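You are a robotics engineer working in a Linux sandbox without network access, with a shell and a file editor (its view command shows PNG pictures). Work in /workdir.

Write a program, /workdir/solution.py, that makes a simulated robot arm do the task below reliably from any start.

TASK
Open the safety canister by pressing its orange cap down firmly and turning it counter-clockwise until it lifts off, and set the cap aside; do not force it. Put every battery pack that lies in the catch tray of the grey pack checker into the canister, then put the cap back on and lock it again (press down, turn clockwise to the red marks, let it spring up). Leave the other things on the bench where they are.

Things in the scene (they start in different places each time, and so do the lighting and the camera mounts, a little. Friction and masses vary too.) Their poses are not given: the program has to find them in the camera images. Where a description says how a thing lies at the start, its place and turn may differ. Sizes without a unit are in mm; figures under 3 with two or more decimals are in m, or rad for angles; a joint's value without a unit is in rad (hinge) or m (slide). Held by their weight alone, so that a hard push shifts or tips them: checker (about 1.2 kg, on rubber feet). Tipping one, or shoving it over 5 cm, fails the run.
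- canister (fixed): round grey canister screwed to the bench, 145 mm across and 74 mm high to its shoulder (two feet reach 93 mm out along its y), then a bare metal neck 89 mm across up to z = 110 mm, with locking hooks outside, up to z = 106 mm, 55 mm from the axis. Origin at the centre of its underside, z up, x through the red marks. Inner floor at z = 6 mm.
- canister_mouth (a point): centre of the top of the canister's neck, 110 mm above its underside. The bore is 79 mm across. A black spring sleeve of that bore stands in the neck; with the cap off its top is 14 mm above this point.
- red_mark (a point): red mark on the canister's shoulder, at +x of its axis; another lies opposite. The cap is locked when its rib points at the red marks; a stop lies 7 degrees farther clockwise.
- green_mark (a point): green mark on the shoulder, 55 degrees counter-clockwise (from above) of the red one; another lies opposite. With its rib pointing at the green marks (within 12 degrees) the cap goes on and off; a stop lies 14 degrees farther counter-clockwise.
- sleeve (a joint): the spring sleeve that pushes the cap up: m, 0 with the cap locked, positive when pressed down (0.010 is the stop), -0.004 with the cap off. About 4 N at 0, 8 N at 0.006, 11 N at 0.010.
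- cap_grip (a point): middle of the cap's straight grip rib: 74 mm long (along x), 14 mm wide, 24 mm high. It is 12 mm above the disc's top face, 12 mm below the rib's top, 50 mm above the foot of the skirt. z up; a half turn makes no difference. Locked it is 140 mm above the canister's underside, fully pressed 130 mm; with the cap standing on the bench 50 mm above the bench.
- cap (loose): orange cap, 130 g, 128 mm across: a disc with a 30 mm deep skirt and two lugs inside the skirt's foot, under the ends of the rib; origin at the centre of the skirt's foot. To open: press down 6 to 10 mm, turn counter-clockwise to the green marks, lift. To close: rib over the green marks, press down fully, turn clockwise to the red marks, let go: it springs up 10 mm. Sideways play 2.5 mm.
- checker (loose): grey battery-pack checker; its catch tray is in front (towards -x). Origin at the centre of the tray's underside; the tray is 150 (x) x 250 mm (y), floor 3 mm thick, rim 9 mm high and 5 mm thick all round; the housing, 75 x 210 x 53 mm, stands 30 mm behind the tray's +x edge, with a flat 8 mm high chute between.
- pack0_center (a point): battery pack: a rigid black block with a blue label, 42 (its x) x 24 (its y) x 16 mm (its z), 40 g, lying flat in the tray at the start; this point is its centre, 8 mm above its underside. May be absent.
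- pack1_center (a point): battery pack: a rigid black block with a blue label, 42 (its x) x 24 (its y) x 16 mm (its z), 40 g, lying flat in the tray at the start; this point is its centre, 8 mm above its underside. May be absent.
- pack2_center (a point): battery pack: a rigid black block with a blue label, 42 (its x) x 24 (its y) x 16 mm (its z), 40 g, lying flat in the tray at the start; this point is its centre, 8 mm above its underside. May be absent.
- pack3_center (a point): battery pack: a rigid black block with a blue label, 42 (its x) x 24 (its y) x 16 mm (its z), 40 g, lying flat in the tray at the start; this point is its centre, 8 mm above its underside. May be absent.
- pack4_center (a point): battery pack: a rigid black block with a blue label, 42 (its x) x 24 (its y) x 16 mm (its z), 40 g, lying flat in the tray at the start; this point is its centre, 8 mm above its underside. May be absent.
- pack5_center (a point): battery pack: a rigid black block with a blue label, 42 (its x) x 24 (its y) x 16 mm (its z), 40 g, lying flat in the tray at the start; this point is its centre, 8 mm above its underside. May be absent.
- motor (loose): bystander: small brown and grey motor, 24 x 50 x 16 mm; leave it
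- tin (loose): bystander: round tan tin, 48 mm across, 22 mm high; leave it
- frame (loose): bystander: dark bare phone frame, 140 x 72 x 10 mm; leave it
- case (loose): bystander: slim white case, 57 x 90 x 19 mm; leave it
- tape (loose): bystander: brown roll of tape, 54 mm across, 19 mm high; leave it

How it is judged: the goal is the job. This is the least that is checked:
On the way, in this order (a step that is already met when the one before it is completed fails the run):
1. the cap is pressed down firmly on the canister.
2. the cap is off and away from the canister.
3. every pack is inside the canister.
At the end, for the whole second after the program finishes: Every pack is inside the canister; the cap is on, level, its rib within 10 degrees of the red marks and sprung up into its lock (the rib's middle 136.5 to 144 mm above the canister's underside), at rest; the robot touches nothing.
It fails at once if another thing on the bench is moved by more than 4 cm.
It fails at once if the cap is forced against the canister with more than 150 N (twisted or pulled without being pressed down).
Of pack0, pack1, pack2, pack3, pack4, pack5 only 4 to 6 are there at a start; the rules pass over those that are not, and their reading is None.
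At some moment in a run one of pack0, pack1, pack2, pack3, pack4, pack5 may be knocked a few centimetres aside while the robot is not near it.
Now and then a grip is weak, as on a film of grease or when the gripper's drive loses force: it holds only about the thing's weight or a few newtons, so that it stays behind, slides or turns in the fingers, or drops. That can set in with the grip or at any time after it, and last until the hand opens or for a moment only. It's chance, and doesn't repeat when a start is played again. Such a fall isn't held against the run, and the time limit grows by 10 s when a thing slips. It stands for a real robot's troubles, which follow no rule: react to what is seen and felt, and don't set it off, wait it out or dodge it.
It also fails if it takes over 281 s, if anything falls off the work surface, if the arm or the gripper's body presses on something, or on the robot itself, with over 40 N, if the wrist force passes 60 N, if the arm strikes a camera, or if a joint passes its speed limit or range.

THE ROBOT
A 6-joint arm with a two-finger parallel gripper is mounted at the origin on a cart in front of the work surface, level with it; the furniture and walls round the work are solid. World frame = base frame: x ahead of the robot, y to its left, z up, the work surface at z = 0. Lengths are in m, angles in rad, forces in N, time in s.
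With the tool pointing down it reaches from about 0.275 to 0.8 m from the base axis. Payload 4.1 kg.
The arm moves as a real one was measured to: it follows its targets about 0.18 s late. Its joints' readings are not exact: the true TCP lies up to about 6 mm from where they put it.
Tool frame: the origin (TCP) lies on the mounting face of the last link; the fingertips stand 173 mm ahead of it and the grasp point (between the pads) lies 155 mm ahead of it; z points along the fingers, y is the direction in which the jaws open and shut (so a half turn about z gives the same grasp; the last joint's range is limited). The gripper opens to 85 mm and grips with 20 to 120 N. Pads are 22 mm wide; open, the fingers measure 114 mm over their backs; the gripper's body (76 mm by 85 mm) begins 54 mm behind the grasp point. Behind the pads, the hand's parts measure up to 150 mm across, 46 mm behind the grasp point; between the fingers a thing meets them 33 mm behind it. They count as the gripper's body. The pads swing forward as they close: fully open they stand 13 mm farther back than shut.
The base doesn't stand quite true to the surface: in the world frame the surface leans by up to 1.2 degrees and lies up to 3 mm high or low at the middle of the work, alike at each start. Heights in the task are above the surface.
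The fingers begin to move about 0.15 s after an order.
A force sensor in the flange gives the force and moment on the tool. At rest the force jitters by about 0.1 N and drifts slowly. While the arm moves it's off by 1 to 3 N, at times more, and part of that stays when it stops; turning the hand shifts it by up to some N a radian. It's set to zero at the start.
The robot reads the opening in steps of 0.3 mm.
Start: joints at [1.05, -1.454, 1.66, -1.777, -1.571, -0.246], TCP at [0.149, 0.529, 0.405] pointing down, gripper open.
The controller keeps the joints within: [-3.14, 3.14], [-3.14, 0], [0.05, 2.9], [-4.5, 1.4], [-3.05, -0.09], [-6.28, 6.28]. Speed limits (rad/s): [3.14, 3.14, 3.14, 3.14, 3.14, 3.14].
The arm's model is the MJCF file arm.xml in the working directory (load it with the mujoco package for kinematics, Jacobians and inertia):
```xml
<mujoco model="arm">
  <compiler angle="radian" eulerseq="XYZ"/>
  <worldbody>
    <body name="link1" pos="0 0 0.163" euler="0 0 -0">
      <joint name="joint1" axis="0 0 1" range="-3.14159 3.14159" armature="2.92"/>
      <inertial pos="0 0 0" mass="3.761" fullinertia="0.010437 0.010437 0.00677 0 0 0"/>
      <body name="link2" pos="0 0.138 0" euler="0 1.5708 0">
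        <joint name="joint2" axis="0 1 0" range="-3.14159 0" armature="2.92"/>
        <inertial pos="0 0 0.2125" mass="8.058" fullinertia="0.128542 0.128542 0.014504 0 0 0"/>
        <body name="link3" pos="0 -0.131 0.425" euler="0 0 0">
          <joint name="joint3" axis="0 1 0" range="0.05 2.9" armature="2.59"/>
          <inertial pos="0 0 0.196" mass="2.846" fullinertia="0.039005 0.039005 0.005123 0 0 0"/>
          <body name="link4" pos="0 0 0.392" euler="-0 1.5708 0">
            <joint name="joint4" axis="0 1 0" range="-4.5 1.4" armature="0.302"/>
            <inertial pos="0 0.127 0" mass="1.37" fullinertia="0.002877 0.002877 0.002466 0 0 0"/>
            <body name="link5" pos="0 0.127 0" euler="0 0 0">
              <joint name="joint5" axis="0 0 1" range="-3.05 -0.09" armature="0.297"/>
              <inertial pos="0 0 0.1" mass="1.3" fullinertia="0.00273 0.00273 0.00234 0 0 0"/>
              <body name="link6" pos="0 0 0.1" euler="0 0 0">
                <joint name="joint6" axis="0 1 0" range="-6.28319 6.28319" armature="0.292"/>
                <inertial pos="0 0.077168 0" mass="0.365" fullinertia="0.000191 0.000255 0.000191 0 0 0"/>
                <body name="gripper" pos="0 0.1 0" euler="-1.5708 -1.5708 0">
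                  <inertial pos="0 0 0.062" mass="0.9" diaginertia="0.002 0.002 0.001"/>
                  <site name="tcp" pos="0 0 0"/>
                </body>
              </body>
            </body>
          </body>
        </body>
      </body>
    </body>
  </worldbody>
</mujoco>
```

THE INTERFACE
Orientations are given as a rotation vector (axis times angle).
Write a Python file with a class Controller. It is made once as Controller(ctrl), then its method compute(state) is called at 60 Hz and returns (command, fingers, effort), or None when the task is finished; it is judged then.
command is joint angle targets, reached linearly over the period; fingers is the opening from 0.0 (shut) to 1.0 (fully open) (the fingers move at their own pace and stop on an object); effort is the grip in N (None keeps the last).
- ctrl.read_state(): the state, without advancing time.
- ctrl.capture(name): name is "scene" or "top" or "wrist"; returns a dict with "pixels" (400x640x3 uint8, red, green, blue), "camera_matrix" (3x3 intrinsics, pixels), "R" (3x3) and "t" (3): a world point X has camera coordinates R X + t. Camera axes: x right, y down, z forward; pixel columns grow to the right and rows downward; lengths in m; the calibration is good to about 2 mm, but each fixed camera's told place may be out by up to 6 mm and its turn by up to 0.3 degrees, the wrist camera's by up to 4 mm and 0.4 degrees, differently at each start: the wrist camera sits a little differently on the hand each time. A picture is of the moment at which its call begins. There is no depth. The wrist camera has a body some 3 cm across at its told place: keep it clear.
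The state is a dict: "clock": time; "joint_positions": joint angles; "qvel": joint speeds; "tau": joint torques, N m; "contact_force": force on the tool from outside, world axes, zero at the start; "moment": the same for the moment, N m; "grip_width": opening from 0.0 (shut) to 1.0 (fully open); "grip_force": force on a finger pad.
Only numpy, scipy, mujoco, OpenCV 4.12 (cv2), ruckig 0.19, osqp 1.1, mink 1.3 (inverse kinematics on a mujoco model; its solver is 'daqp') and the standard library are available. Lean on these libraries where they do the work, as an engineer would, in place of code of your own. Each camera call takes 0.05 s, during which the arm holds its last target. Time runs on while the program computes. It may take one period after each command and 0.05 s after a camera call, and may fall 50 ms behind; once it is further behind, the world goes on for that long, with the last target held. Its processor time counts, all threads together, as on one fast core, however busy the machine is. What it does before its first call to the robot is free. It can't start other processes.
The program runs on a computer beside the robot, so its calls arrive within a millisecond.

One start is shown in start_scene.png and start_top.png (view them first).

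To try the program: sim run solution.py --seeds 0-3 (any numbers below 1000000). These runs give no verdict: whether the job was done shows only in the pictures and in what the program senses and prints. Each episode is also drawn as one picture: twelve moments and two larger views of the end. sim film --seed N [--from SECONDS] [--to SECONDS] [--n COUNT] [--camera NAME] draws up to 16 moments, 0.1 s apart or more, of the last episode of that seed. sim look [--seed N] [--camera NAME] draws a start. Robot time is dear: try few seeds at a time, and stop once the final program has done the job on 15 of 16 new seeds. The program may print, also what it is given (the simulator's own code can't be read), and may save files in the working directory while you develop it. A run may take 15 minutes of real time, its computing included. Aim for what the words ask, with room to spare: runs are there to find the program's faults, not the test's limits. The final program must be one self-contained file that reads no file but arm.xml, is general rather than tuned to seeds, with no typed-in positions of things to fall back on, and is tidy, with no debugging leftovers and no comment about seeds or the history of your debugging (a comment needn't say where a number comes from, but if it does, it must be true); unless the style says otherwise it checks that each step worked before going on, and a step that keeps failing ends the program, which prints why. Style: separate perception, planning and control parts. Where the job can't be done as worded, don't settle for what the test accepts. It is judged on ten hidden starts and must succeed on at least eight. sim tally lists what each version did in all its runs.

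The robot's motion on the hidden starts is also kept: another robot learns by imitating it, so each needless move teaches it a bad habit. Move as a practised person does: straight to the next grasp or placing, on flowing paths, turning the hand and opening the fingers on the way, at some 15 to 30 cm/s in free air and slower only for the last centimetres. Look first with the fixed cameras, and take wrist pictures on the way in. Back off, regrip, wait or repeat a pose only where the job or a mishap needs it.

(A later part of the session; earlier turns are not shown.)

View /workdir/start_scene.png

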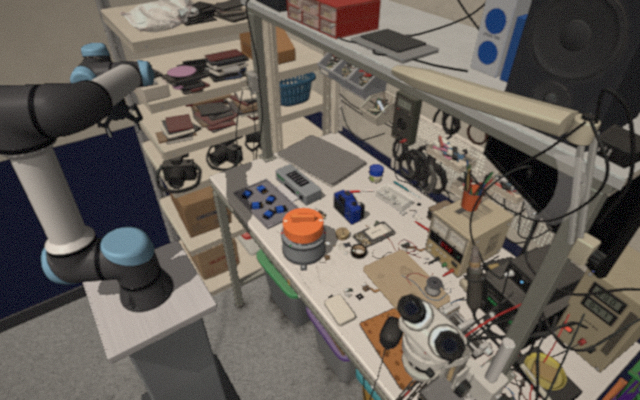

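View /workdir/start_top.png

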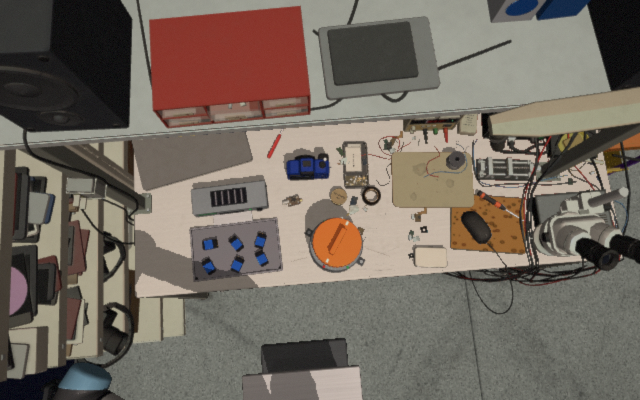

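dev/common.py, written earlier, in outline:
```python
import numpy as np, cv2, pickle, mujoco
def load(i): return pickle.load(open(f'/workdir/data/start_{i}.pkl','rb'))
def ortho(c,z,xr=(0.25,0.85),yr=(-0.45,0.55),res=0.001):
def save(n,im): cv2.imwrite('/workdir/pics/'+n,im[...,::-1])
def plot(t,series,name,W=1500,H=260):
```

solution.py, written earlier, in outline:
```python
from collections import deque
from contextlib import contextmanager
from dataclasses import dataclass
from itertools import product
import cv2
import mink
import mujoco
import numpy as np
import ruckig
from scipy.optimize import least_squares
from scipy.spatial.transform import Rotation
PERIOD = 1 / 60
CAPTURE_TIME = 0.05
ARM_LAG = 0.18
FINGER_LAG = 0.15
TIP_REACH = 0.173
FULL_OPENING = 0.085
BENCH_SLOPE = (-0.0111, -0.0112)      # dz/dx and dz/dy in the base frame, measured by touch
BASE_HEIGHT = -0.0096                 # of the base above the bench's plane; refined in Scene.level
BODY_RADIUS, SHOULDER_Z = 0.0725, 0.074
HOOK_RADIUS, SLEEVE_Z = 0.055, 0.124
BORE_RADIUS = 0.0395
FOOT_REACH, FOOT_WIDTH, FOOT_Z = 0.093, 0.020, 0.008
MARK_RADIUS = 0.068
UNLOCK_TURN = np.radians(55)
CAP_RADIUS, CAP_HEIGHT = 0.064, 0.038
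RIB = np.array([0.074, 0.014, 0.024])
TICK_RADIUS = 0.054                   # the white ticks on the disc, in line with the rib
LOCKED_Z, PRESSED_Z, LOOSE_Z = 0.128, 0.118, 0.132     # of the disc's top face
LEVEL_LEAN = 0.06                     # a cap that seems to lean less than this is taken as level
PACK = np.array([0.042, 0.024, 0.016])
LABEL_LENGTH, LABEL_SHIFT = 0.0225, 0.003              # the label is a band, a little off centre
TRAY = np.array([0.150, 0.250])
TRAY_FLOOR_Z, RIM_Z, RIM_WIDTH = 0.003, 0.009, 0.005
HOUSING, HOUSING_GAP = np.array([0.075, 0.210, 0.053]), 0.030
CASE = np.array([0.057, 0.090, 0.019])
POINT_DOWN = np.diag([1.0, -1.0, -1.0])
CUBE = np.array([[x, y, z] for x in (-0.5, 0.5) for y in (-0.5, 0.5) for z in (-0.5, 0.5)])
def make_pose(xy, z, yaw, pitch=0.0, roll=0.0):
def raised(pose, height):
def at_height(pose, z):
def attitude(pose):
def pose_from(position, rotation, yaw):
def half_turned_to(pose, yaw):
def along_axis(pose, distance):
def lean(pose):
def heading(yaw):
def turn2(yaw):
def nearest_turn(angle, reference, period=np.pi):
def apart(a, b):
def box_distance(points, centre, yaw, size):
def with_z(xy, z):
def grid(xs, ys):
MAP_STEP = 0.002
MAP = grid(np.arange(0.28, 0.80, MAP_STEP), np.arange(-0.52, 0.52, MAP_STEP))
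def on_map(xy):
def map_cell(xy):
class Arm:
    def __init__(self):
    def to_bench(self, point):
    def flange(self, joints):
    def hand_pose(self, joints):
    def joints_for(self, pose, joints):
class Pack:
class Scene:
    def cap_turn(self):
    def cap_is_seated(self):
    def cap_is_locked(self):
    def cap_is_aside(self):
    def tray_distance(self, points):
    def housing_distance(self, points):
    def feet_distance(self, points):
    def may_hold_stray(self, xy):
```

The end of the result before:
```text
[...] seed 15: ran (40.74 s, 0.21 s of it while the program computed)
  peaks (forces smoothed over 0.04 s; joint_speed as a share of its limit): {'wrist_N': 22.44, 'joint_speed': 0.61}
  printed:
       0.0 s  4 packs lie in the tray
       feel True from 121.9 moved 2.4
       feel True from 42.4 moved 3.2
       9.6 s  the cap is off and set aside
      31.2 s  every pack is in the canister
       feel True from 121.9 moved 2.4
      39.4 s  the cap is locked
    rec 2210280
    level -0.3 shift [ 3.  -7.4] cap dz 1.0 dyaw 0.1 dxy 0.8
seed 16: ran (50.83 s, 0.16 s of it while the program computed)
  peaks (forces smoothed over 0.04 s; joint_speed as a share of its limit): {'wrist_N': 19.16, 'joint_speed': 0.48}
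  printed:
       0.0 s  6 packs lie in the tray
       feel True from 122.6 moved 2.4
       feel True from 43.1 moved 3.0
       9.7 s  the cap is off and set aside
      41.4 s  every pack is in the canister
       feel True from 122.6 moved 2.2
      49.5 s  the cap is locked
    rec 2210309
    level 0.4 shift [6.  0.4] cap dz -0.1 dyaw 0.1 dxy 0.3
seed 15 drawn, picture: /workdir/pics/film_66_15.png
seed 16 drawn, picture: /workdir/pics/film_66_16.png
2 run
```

```bash
cd /workdir && cat > dev/inj_knock.py <<'EOF'

_C4=Controller
class Controller(_C4):
    def __init__(s,ctrl):
        super().__init__(ctrl);s.r=np.random.default_rng();s.kt=sorted(s.r.uniform(3,28,3))
    def compute(s,st):
        sc=s.job.scene
        if s.kt and st['clock']>s.kt[0] and sc.packs and s.hand.pose[2]>.1:
            s.kt.pop(0);p=sc.packs[s.r.integers(len(sc.packs))]
            for _ in range(50):
                xy=p.xy+s.r.uniform(.025,.045)*heading(s.r.uniform(0,6.3))
                if sc.tray_distance(xy)<-.02 and all(apart(xy,o.xy)>.028 for o in sc.packs if o is not p): break
            print('   KNOCK',round(st['clock'],1),s.log[-1]['tag'],(1e3*(xy-p.xy)).round());p.xy=xy;p.yaw+=s.r.uniform(-.6,.6)
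        return super().compute(st)
EOF
python dev/mk.py dev/inj_knock.py && sim run dev/rec.py --seeds 17-18
```

View /workdir/pics/film_66_16.png

```text
seed 17: ran (51.16 s, 0.16 s of it while the program computed)
  peaks (forces smoothed over 0.04 s; joint_speed as a share of its limit): {'wrist_N': 19.24, 'joint_speed': 0.66}
  printed:
       0.0 s  6 packs lie in the tray
       feel True from 122.6 moved 4.4
       KNOCK 6.6 keep_trying/open_canister/turn_cap/finish/until/tick [ 13. -24.]
       feel True from 43.1 moved 5.0
      10.2 s  the cap is off and set aside
       KNOCK 15.4 stow_packs/release_pack/follow/move/coast/until/tick [ 26. -24.]
       KNOCK 17.1 stow_packs/grasp_pack/follow/move/coast/until/tick [26.  3.]
      41.4 s  every pack is in the canister
       feel True from 122.6 moved 3.9
      49.8 s  the cap is locked
    rec 2211977
    level 0.4 shift [ 8.6 -6.7] cap dz -0.1 dyaw -0.0 dxy 0.6
seed 18: ran (38.22 s, 0.2 s of it while the program computed)
  peaks (forces smoothed over 0.04 s; joint_speed as a share of its limit): {'wrist_N': 19.34, 'joint_speed': 0.56}
  printed:
       0.0 s  4 packs lie in the tray
       feel True from 122.3 moved 2.4
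       feel True from 42.8 moved 3.1
       9.6 s  the cap is off and set aside
       KNOCK 10.4 stow_packs/grasp_pack/follow/move/coast/until/tick [-30.  12.]
       KNOCK 13.6 stow_packs/release_pack/follow/move/coast/until/tick [19. 18.]
       KNOCK 18.6 stow_packs/release_pack/follow/move/coast/until/tick [12. 24.]
      28.8 s  every pack is in the canister
       feel True from 122.3 moved 2.2
      36.9 s  the cap is locked
    rec 2211669
    level 0.1 shift [ 2.  -9.3] cap dz 0.4 dyaw -0.1 dxy 0.7
seed 17 drawn, picture: /workdir/pics/film_68_17.png
seed 18 drawn, picture: /workdir/pics/film_68_18.png
2 run
```

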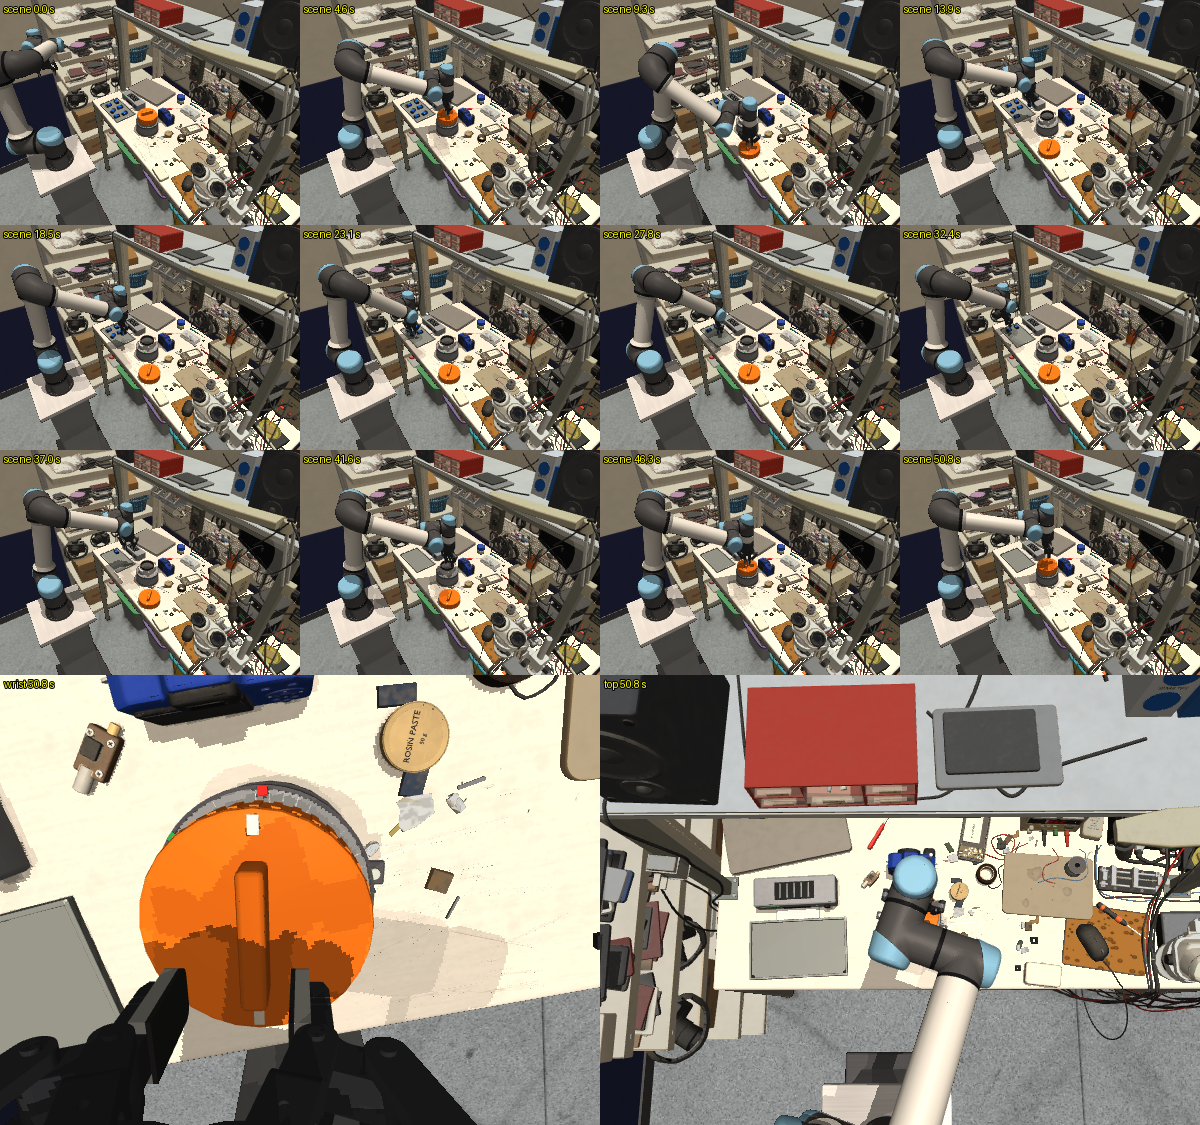

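```bash
cd /workdir && python dev/mk.py dev/inj_pack.py && sim run dev/rec.py --seeds 19
```

```text
seed 19: ran (103.61 s, 0.26 s of it while the program computed)
  peaks (forces smoothed over 0.04 s; joint_speed as a share of its limit): {'wrist_N': 21.34, 'joint_speed': 0.64}
  printed:
       0.0 s  4 packs lie in the tray
       feel True from 121.9 moved 2.4
       feel True from 42.4 moved 3.2
       9.6 s  the cap is off and set aside
       INJECT pack 13.9 d 139 z 125
      14.3 s  could not stow a pack: dropped
       grasp d=129 [0.042 0.016 0.024] 0 False w 16 sh 0 [47.  0.] score 13.1
       feel False from 35.7 moved 24.0
       INJECT pack 21.8 d 128 z 61
      22.2 s  could not stow a pack: dropped
      26.0 s  could not stow a pack: the pack is not where it was
      28.3 s  could not stow a pack: the pack is not where it was
       grasp d=124 [0.042 0.016 0.024] 0 False w 16 sh 0 [46.  0.] score 13.1
       feel False from 35.7 moved 24.0
       INJECT pack 35.3 d 117 z 123
      35.7 s  could not stow a pack: dropped
      37.8 s  could not stow a pack: the pack is not where it was
       grasp d=123 [0.042 0.016 0.024] 0 False w 16 sh 0 [17.  0.] score 12.6
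       feel True from 35.7 moved 20.9
      44.0 s  could not stow a pack: blocked
       grasp d=133 [0.042 0.016 0.024] 0 False w 16 sh 0 [23. 18.] score 11.0
       feel True from 35.7 moved 19.0
      50.8 s  could not stow a pack: the fingers did not close on the pack
      53.6 s  could not stow a pack: the pack is not where it was
       grasp d=121 [0.042 0.016 0.024] 0 False w 16 sh 0 [14. 35.] score 9.5
       feel True from 35.7 moved 17.0
      60.1 s  could not stow a pack: the fingers did not close on the pack
       grasp d=124 [0.042 0.016 0.024] 0 False w 16 sh 0 [32. 35.] score 9.3
       feel True from 35.7 moved 17.2
      66.6 s  could not stow a pack: the fingers did not close on the pack
      69.0 s  could not stow a pack: the pack is not where it was
       grasp d=122 [0.042 0.016 0.024] 0 False w 42 sh 0 [104.  18.] score 4.6
       feel False from 35.7 moved 24.0
      93.7 s  every pack is in the canister
       feel True from 121.9 moved 2.2
     102.2 s  the cap is locked
    rec 2214555
    level -0.3 shift [ -0.3 -10.9] cap dz 0.8 dyaw -0.1 dxy 1.0
seed 19 drawn, picture: /workdir/pics/film_69_19.png
1 run
```

```bash
cd /workdir/dev && cat show.py | head -50; python show.py 2214555 14 72
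```

View /workdir/pics/a.png

```text
import sys,os;os.chdir('/workdir');sys.path.insert(0,'/workdir')
from common import *
import solution as S
log,pics,info=pickle.load(open(f'data/r_{sys.argv[1]}.pkl','rb'))
t0,t1=(map(float,sys.argv[2:4]) if len(sys.argv)>2 else (0,1e9))
arm=S.Arm();l=[x for x in log if t0<=x['clock']<=t1]
A=lambda k:np.array([x[k] for x in l]);t=A('clock');P=np.array([arm.hand_pose(q) for q in A('joint_positions')])
v=np.linalg.norm(np.gradient(P[:,:3],t,axis=0),axis=1)
plot(t,[('speed',v),('z',P[:,2]),('xy',P[:,:2]),('yaw',P[:,3]),('F',A('contact_force')),('w,gf',np.c_[A('grip_width')*85,A('grip_force')])],'b.png',W=1800,H=190)
ims=[]
for p in pics:
    if t0<=p['st']['clock']<=t1 and p['name']=='wrist' and p['st']['clock']>0.1:
        im=p['pixels'].copy();cv2.putText(im,'%.1f'%p['st']['clock'],(5,25),0,.8,(255,0,0),2);ims.append(im)
sheet(ims[:15],'a.png')
```

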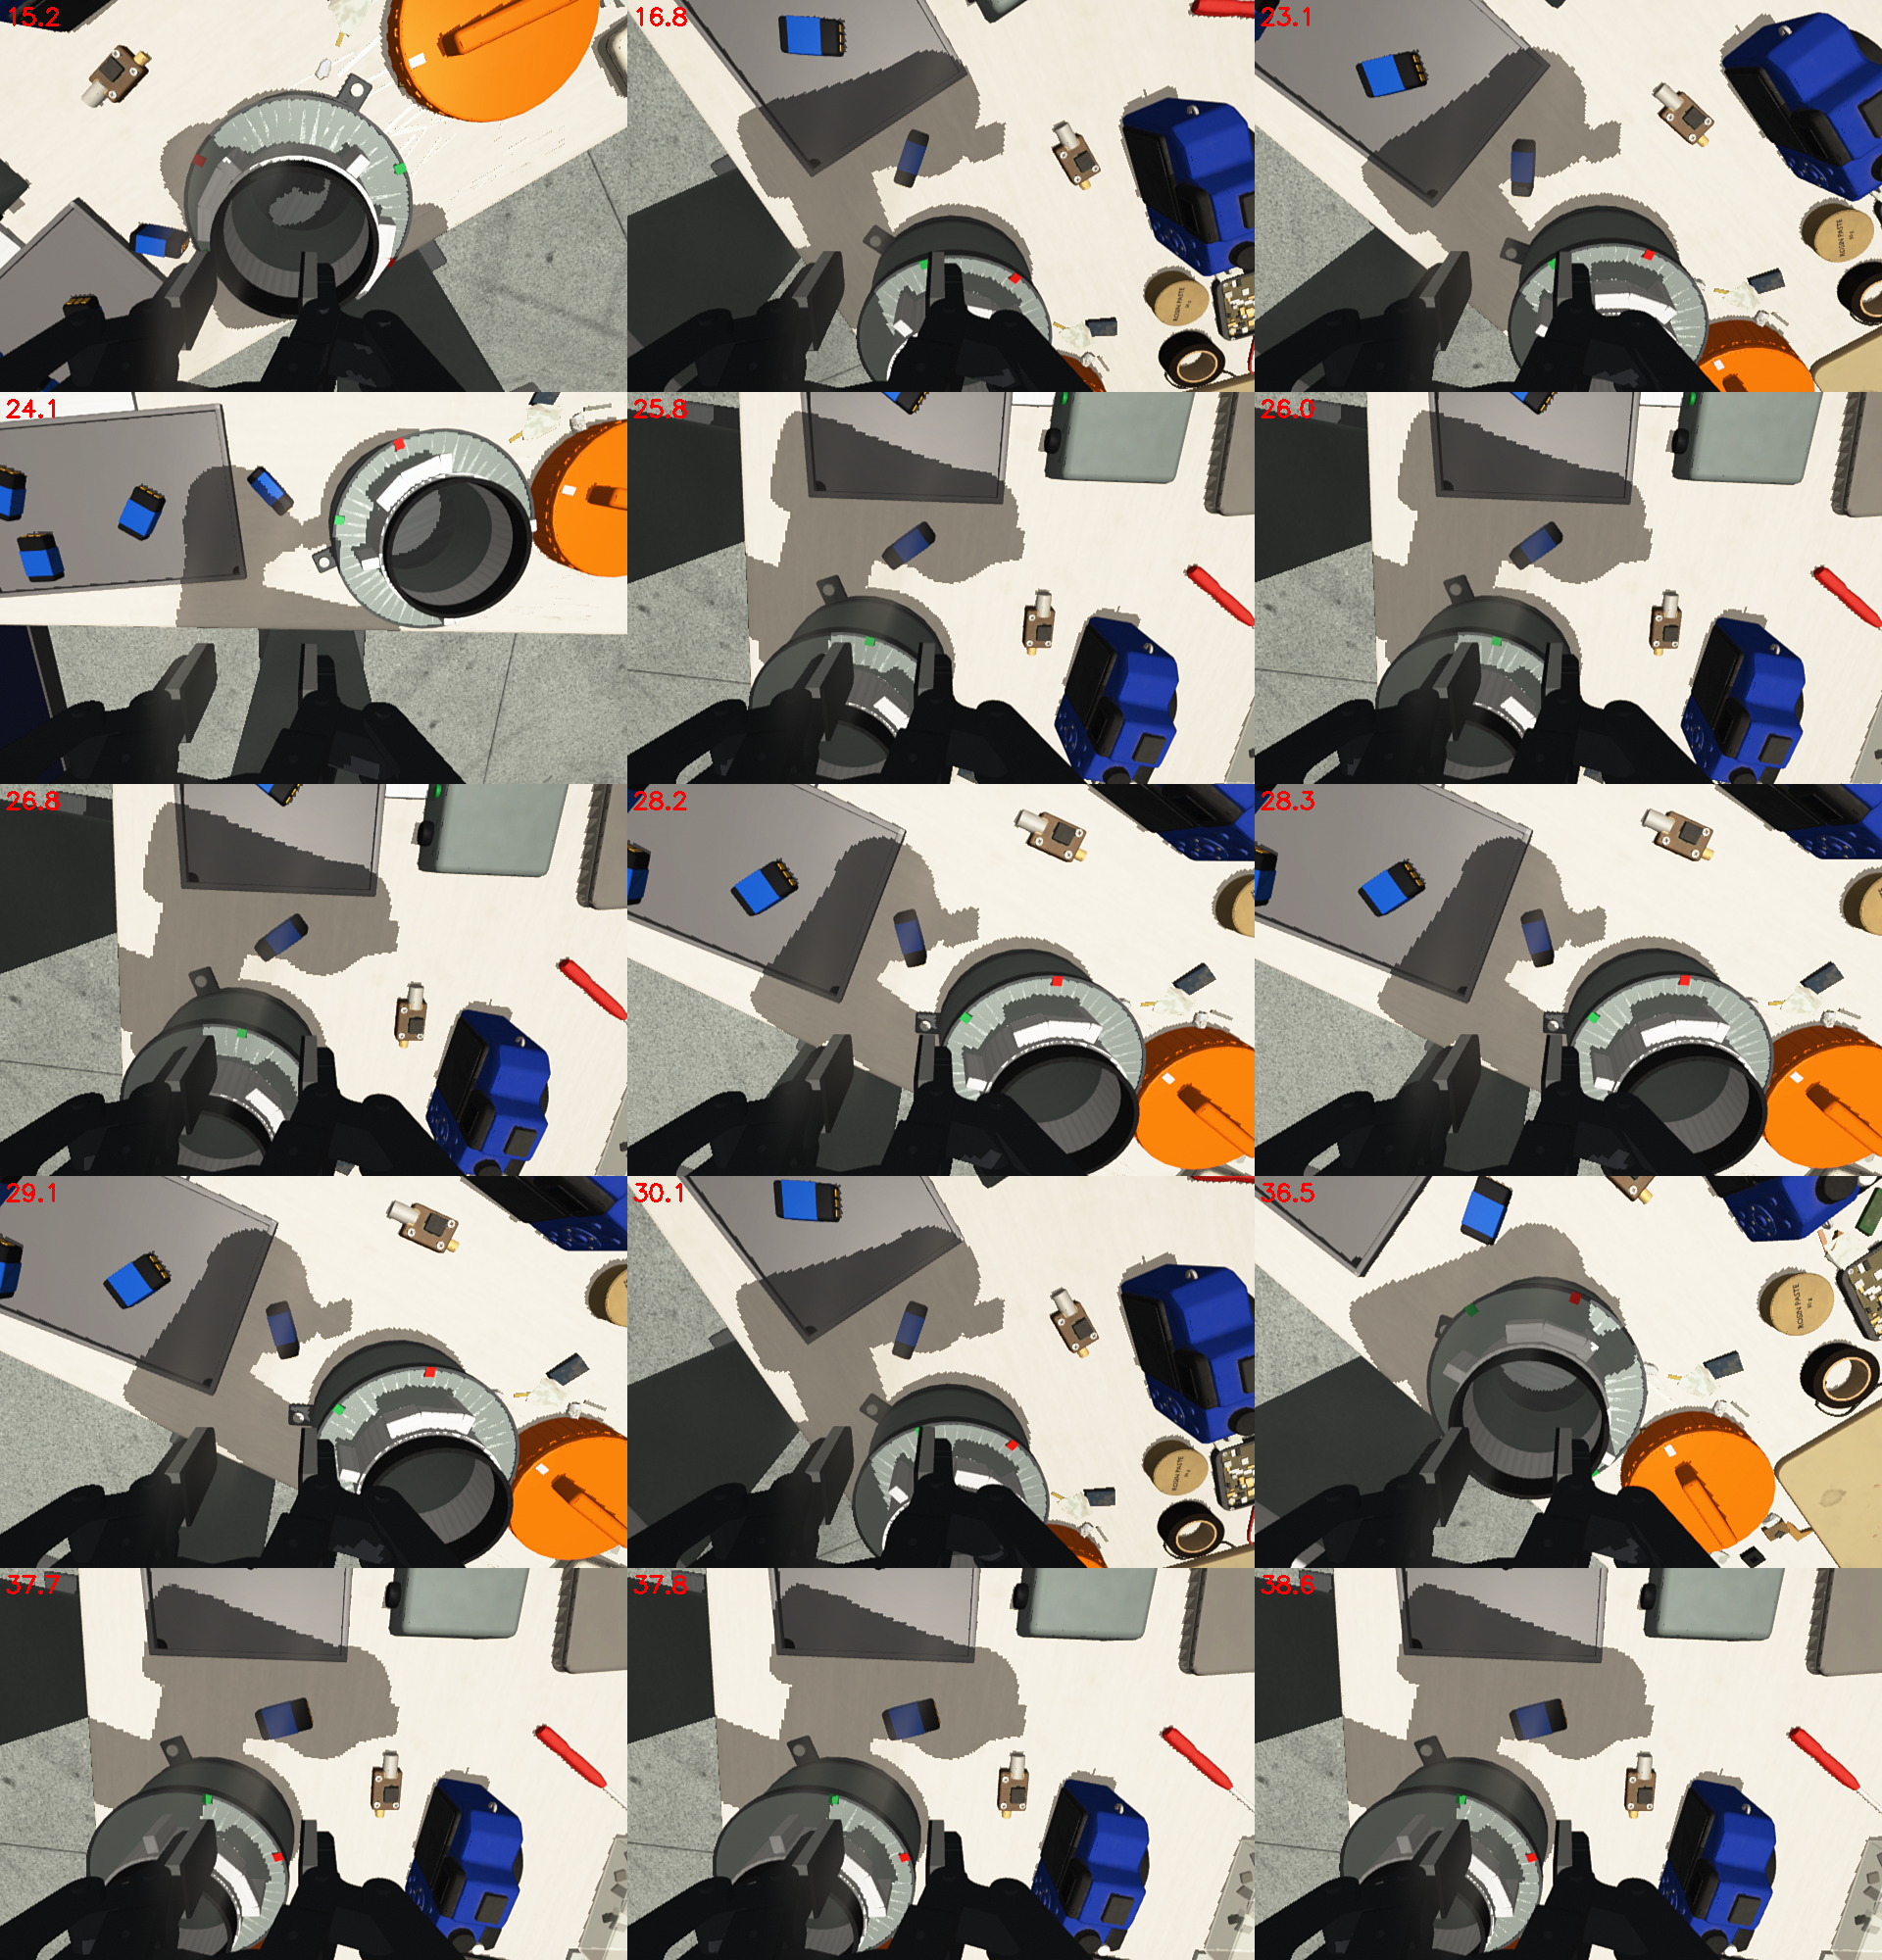

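```bash
cd /workdir/dev && cat > hs.py <<'EOF'
import sys,os;os.chdir('/workdir');sys.path.insert(0,'/workdir')
from common import *
import solution as S
log,pics,info=pickle.load(open('data/r_2214555.pkl','rb'))
ims=[]
for p in pics:
    t=p['st']['clock']
    if p['name']!='wrist' or not 16<t<70: continue
    px=p['pixels'];hsv=cv2.cvtColor(px,cv2.COLOR_RGB2HSV)
    v=S.View(px,None,None,None);m=S.label_mask(v)
    d=px[...,2].astype(int)-px[...,0]
    wide=((d>14)&(hsv[...,0]>100)&(hsv[...,0]<130)).astype(np.uint8)
    n,l,st,c=cv2.connectedComponentsWithStats(wide)
    for k in range(1,n):
        if 300<st[k,4]<2500 and abs(c[k][0]-290)<60 and abs(c[k][1]-150)<60:
            q=l==k
            print('%.1f'%t,st[k,4],(m[q]>0).mean().round(2),np.percentile(hsv[q],[10,50,90],axis=0).T.astype(int).tolist(),np.median(px[q],axis=0))
            x,y=c[k].astype(int);a=px[y-45:y+45,x-45:x+45].copy();b=a.copy();b[m[y-45:y+45,x-45:x+45]>0]=(255,0,0)
            ims.append(cv2.resize(np.vstack([a,b]),None,fx=2,fy=2,interpolation=0))
cv2.imwrite('pics/a.png',np.vstack([np.hstack(ims[i:i+8]) for i in range(0,len(ims)-7,8)])[...,::-1])
EOF
python hs.py; ls /workdir/data | wc -l; ls /workdir/dev
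```

View /workdir/pics/a.png

```text
16.8 676 0.4 [[112, 113, 114], [96, 117, 158], [99, 105, 108]] [ 57.  67. 105.]
23.1 687 0.14 [[113, 113, 114], [96, 105, 132], [101, 109, 111]] [ 64.  73. 109.]
24.1 681 0.91 [[108, 110, 113], [140, 186, 207], [88, 123, 234]] [ 49.  73. 123.]
25.8 751 0.37 [[112, 113, 114], [88, 115, 163], [85, 108, 110]] [ 57.  68. 108.]
26.0 751 0.37 [[112, 113, 114], [87, 114, 163], [86, 108, 110]] [ 57.  68. 108.]
26.8 753 0.36 [[112, 113, 114], [87, 114, 163], [86, 108, 110]] [ 57.  68. 108.]
28.2 763 0.15 [[113, 115, 116], [87, 100, 135], [82, 116, 118]] [ 68.  76. 116.]
28.3 762 0.16 [[113, 115, 116], [88, 100, 135], [82, 116, 118]] [ 68.   76.5 116. ]
29.1 765 0.16 [[113, 115, 116], [88, 102, 135], [82, 115, 117]] [ 68.  76. 115.]
30.1 683 0.28 [[112, 113, 114], [98, 113, 147], [99, 106, 108]] [ 58.  69. 106.]
37.7 1006 0.33 [[112, 113, 114], [98, 116, 151], [101, 110, 113]] [ 59.  70. 110.]
37.8 1003 0.33 [[112, 113, 114], [98, 116, 151], [101, 110, 113]] [ 59.  70. 110.]
38.6 1004 0.32 [[112, 113, 114], [97, 115, 150], [100, 110, 113]] [ 59.  70. 110.]
40.0 934 0.5 [[111, 113, 114], [96, 126, 186], [102, 108, 112]] [ 55.  68. 108.]
46.3 943 0.31 [[112, 114, 115], [96, 111, 146], [107, 112, 114]] [ 63.  73. 112.]
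51.7 1386 0.85 [[110, 111, 114], [116, 199, 220], [101, 106, 109]] [ 22.  48. 106.]
53.4 1006 0.35 [[112, 113, 114], [101, 118, 149], [99, 108, 111]] [ 57.  68. 108.]
53.6 1003 0.35 [[112, 113, 114], [102, 118, 148], [99, 108, 110]] [ 56.  68. 108.]
54.4 1010 0.36 [[112, 113, 114], [101, 118, 148], [98, 108, 110]] [ 56.  68. 108.]
55.8 944 0.31 [[112, 113, 114], [96, 109, 159], [102, 108, 110]] [ 61.  71. 108.]
60.9 1439 0.4 [[110, 115, 117], [74, 103, 188], [90, 113, 213]] [ 67.  78. 113.]
62.2 936 0.25 [[112, 114, 114], [95, 107, 157], [104, 111, 114]] [ 64.  74. 111.]
67.5 1252 0.91 [[111, 112, 113], [126, 136, 182], [98, 101, 102]] [ 46.  59. 101.]
68.9 1003 0.27 [[112, 113, 114], [98, 113, 142], [99, 109, 111]] [ 59.  70. 109.]
69.0 1000 0.26 [[112, 113, 114], [96, 112, 144], [97, 108, 111]] [ 59.  70. 108.]
69.9 1000 0.28 [[112, 113, 114], [98, 113, 144], [98, 108, 111]] [ 59.  70. 108.]
65
cal.py
common.py
explore.py
explore2.py
grab.py
hs.py
inj_cap.py
inj_knock.py
inj_pack.py
mk.py
p1.py
p2a.py
pad.py
rec.py
show.py
show2.py
t1.py
t2.py
t3.py
t3b.py
t4.py
t5.py
t6.py
t7.py
tidy.py
```

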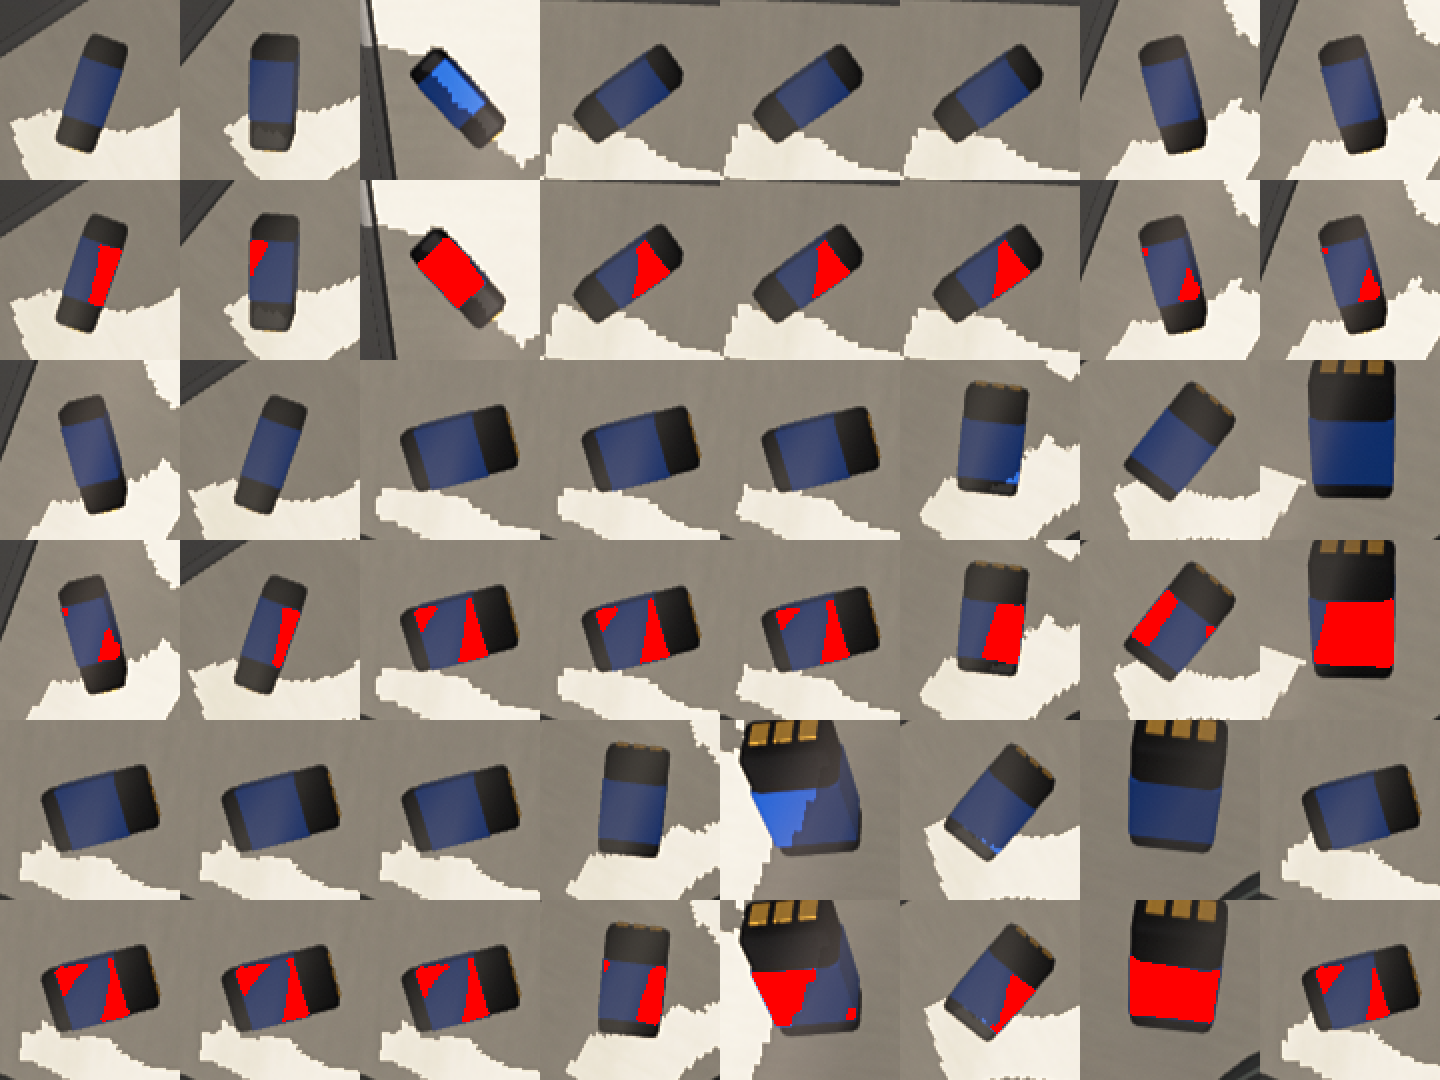

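```bash
cd /workdir/dev && cat > sm.py <<'EOF'
import sys,os,glob;os.chdir('/workdir');sys.path.insert(0,'/workdir')
from common import *
ims=[];seen=set()
for f in sorted(glob.glob('data/r_*.pkl'),key=os.path.getmtime)[::-1]:
    try: log,pics,info=pickle.load(open(f,'rb'))
    except Exception as e: continue
    key=tuple(np.round(info['axis'],2))
    if key in seen: continue
    w=[p['pixels'].min(axis=2) for p in pics if p['name']=='wrist']
    if len(w)<8: continue
    seen.add(key)
    m=np.min(w,axis=0);im=cv2.cvtColor(np.clip(m*2.5,0,255).astype(np.uint8),cv2.COLOR_GRAY2RGB)
    cv2.putText(im,f[7:-4],(5,35),0,1.2,(255,0,0),2);ims.append(cv2.resize(im,None,fx=.6,fy=.6))
print(len(ims))
while len(ims)%4: ims.append(ims[0]*0)
cv2.imwrite('pics/a.png',np.vstack([np.hstack(ims[i:i+4]) for i in range(0,len(ims),4)])[...,::-1])
EOF
python sm.py; ls /workdir/data | grep -v '^r_'; cat common.py; cat t7.py
```

View /workdir/pics/a.png

```text
21
ex_16.pkl
ex_17.pkl
start_0.pkl
start_1.pkl
start_10.pkl
start_11.pkl
start_12.pkl
start_13.pkl
start_14.pkl
start_15.pkl
start_16.pkl
start_17.pkl
start_18.pkl
start_19.pkl
start_2.pkl
start_20.pkl
start_21.pkl
start_22.pkl
start_23.pkl
start_24.pkl
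start_25.pkl
start_26.pkl
start_27.pkl
start_28.pkl
start_29.pkl
start_3.pkl
start_30.pkl
start_31.pkl
start_32.pkl
start_33.pkl
start_34.pkl
start_35.pkl
start_4.pkl
start_5.pkl
start_6.pkl
start_7.pkl
start_8.pkl
start_9.pkl
import numpy as np, cv2, pickle, mujoco
def load(i): return pickle.load(open(f'/workdir/data/start_{i}.pkl','rb'))
def ortho(c,z,xr=(0.25,0.85),yr=(-0.45,0.55),res=0.001):
    xs=np.arange(xr[1],xr[0],-res); ys=np.arange(yr[1],yr[0],-res)
    X,Y=np.meshgrid(xs,ys,indexing='ij')
    P=np.stack([X,Y,np.full_like(X,z)],-1)@c['R'].T+c['t']
    p=P@c['camera_matrix'].T
    return cv2.remap(c['pixels'],(p[...,0]/p[...,2]).astype('f4'),(p[...,1]/p[...,2]).astype('f4'),cv2.INTER_CUBIC)
def save(n,im): cv2.imwrite('/workdir/pics/'+n,im[...,::-1])
def plot(t,series,name,W=1500,H=260):
    rows=[]
    for title,Y in series:
        Y=np.array(Y,float).reshape(len(t),-1);im=np.full((H,W,3),255,'u1');lo,hi=Y.min(),Y.max()+1e-9
        for k in range(5):
            y=int(H-15-(H-30)*k/4);cv2.line(im,(0,y),(W,y),(225,)*3);cv2.putText(im,f'{lo+(hi-lo)*k/4:.4g}',(0,y),0,.4,(0,0,0))
        for x in np.arange(np.ceil(t[0]),t[-1],max(1,int((t[-1]-t[0])/25))):
            u=int(50+(W-60)*(x-t[0])/(t[-1]-t[0]));cv2.line(im,(u,0),(u,H),(225,)*3);cv2.putText(im,f'{x:.0f}',(u,H-2),0,.4,(0,0,0))
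        for j,col in zip(range(Y.shape[1]),[(220,0,0),(0,160,0),(0,0,230),(200,150,0),(0,170,170),(170,0,170)]):
            cv2.polylines(im,[np.c_[50+(W-60)*(t-t[0])/(t[-1]-t[0]),H-15-(H-30)*(Y[:,j]-lo)/(hi-lo)].astype('i4')],False,col)
        cv2.putText(im,title,(W//2,14),0,.5,(0,0,0));rows.append(im)
    save(name,np.vstack(rows))
def sheet(ims,name,n=3):
    ims=list(ims)
    while len(ims)%n: ims.append(ims[0]*0)
    save(name,np.vstack([np.hstack(ims[i:i+n]) for i in range(0,len(ims),n)]))
from t3 import *
log=pickle.load(open('data/r_2203436.pkl','rb'))[0]
for x in log:
    if 50.45<x['clock']<50.95: print(round(x['clock'],2),x['tag'],x['contact_force'].round(1),round(x['grip_width']*85,1),(Arm().hand_pose(x['joint_positions'])[2]*1e3).round(1))
```

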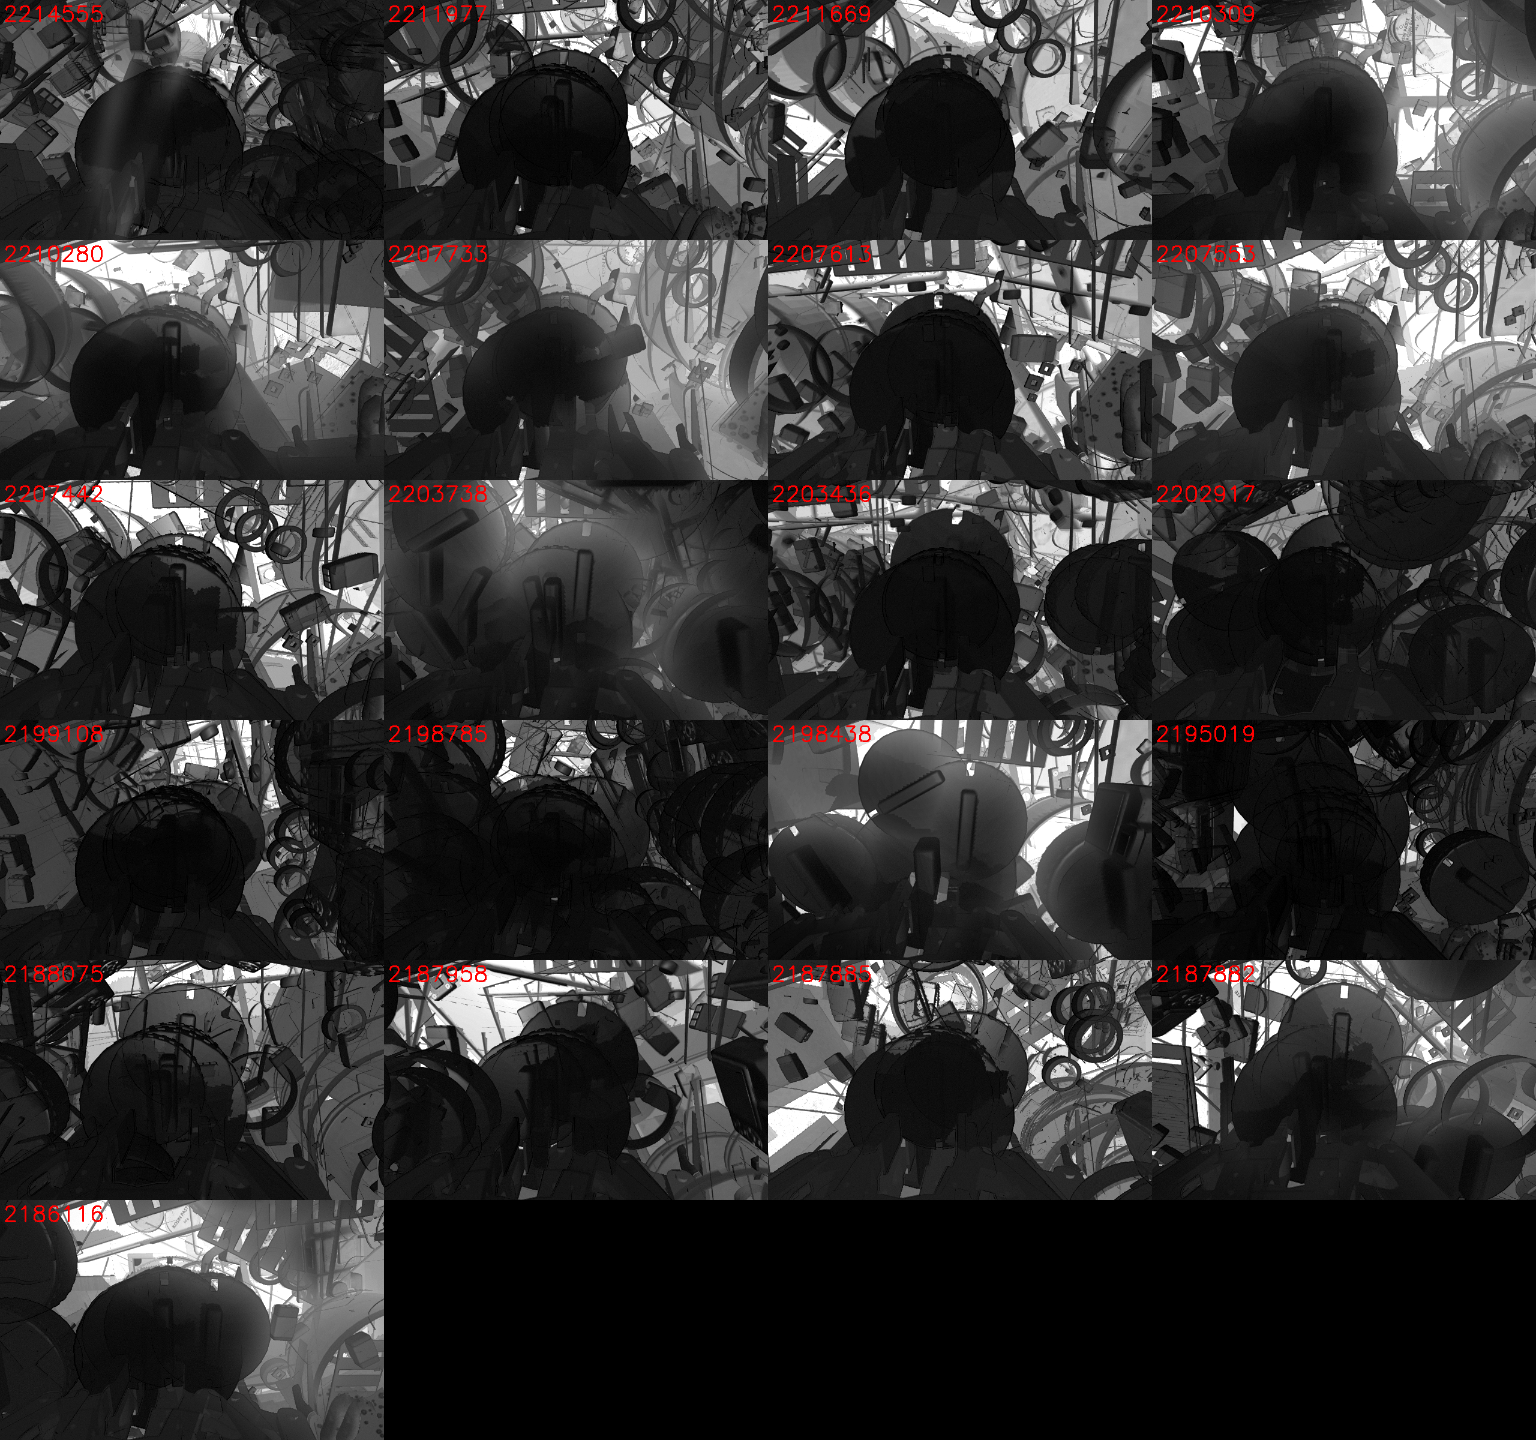

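```bash
cd /workdir/dev && cat > ev.py <<'EOF'
import sys,os,glob;os.chdir('/workdir');sys.path.insert(0,'/workdir')
from common import *
import solution as S
arm=S.Arm()
def recs():
    seen=set()
    for f in sorted(glob.glob('data/r_*.pkl'),key=os.path.getmtime)[::-1]:
        try: log,pics,info=pickle.load(open(f,'rb'));key=tuple(np.round(info['axis'],2));info['tray']
        except Exception: continue
        if key in seen: continue
        seen.add(key);yield f[7:-4],log,pics,info
class C:
    def __init__(s,p,px): s.p=p;s.px=px
    def read_state(s): return s.p['st']
    def capture(s,n): return dict(s.p,pixels=s.px)
def view(p,info,a=0):
    px=p['pixels']
    if a: px=(px*(1-a)+a*np.array([160,150,135])).astype(np.uint8)
    c=S.Cameras(C(p,px),arm);c.wrist_error=info['err'];return c.wrist()
def tag(log,p): return min(log,key=lambda x:abs(x['clock']-p['st']['clock']+.017))['tag']
def scene(info): return S.Scene(info['axis'],info['red'],S.make_pose(info['spots'][0],info['level']+.038,0),*info['tray'],[],level=info['level'])
old=S.label_mask
def mk(smin,core):
    def f(w):
        r,_,b=cv2.split(w.pixels);d=cv2.subtract(b,r)
        m=cv2.medianBlur(S.colour_mask(w,(100,smin,0),(125,255,255))&cv2.inRange(d,14,255),3)
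        if core:
            n,l=cv2.connectedComponents(m);keep=np.bincount(l[d>core],minlength=n)>20;keep[0]=False;m=keep[l].astype(np.uint8)*255
        return m
    return f
if __name__=='__main__':
    V={'old':old,'s90':mk(90,0),'s60':mk(60,0),'s60c':mk(60,36),'s45c':mk(45,36)}
    res={};crops=[]
    for k,log,pics,info in recs():
        sc=scene(info)
        for p in pics:
            if p['name']!='wrist' or p['st']['clock']<1 or 'pack' not in tag(log,p): continue
            w,h=view(p,info);S.label_mask=old;ref=[q for q in S.measure_packs(w,sc)[0] if sc.tray_distance(q.xy)<0 and q.settled]
            for a in (0,.2,.4):
                w,h=view(p,info,a)
                for n,f in V.items():
                    S.label_mask=f;ps=S.measure_packs(w,sc)[0];r=res.setdefault((a,n),dict(ref=0,hit=0,tray=0,uns=0,out=0,e=[]))
                    r['ref']+=len(ref);r['tray']+=sum(sc.tray_distance(q.xy)<0 for q in ps);r['uns']+=sum(sc.tray_distance(q.xy)<0 and not(q.settled and q.size is S.LYING) for q in ps)
                    r['out']+=sum(sc.tray_distance(q.xy)>0 for q in ps)
                    for q in ref:
                        m=[x for x in ps if S.apart(x.xy,q.xy)<.01 and x.settled]
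                        if m: r['hit']+=1;r['e'].append(S.apart(m[0].xy,q.xy))
                    if a==0 and n=='s60c':
                        for q in ps:
                            if sc.tray_distance(q.xy)>0 and S.apart(q.xy,sc.axis)<.3:
                                u=w.project(np.r_[q.xy,q.base_z+.016]);c=cv2.getRectSubPix(w.pixels,(90,90),tuple(map(float,u)));cv2.putText(c,'S' if q.settled else '',(2,12),0,.5,(255,0,0),2);crops.append(c)
    for k,r in res.items(): print(k,{x:int(r[x]) for x in r if x!='e'},(np.percentile(r['e'] or [0],[50,95,100])*1e3).round(2))
    sheet(crops,'a.png',18)
EOF
time python ev.py
```

View /workdir/pics/a.png

```text
(0, 'old') {'ref': 303, 'hit': 303, 'tray': 319, 'uns': 19, 'out': 44} [0. 0. 0.]
(0, 's90') {'ref': 303, 'hit': 297, 'tray': 322, 'uns': 20, 'out': 59} [0.12 1.45 5.82]
(0, 's60') {'ref': 303, 'hit': 297, 'tray': 321, 'uns': 16, 'out': 60} [0.19 1.7  5.82]
(0, 's60c') {'ref': 303, 'hit': 297, 'tray': 321, 'uns': 16, 'out': 59} [0.19 1.7  5.82]
(0, 's45c') {'ref': 303, 'hit': 297, 'tray': 321, 'uns': 15, 'out': 59} [0.21 1.71 5.81]
(0.2, 'old') {'ref': 303, 'hit': 243, 'tray': 308, 'uns': 62, 'out': 35} [0.49 2.6  6.86]
(0.2, 's90') {'ref': 303, 'hit': 283, 'tray': 309, 'uns': 23, 'out': 46} [0.22 2.23 6.51]
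(0.2, 's60') {'ref': 303, 'hit': 296, 'tray': 319, 'uns': 23, 'out': 59} [0.15 2.02 6.1 ]
(0.2, 's60c') {'ref': 303, 'hit': 296, 'tray': 319, 'uns': 23, 'out': 59} [0.15 2.02 6.1 ]
(0.2, 's45c') {'ref': 303, 'hit': 293, 'tray': 320, 'uns': 24, 'out': 59} [0.17 1.52 6.1 ]
(0.4, 'old') {'ref': 303, 'hit': 49, 'tray': 164, 'uns': 106, 'out': 7} [0.73 4.62 6.25]
(0.4, 's90') {'ref': 303, 'hit': 167, 'tray': 276, 'uns': 106, 'out': 25} [0.62 5.03 5.87]
(0.4, 's60') {'ref': 303, 'hit': 253, 'tray': 311, 'uns': 52, 'out': 38} [0.53 4.76 6.76]
(0.4, 's60c') {'ref': 303, 'hit': 246, 'tray': 303, 'uns': 51, 'out': 37} [0.51 4.81 6.76]
(0.4, 's45c') {'ref': 303, 'hit': 267, 'tray': 304, 'uns': 32, 'out': 37} [0.33 4.54 6.33]

real	1m20.757s
user	1m20.802s
sys	0m0.362s
```

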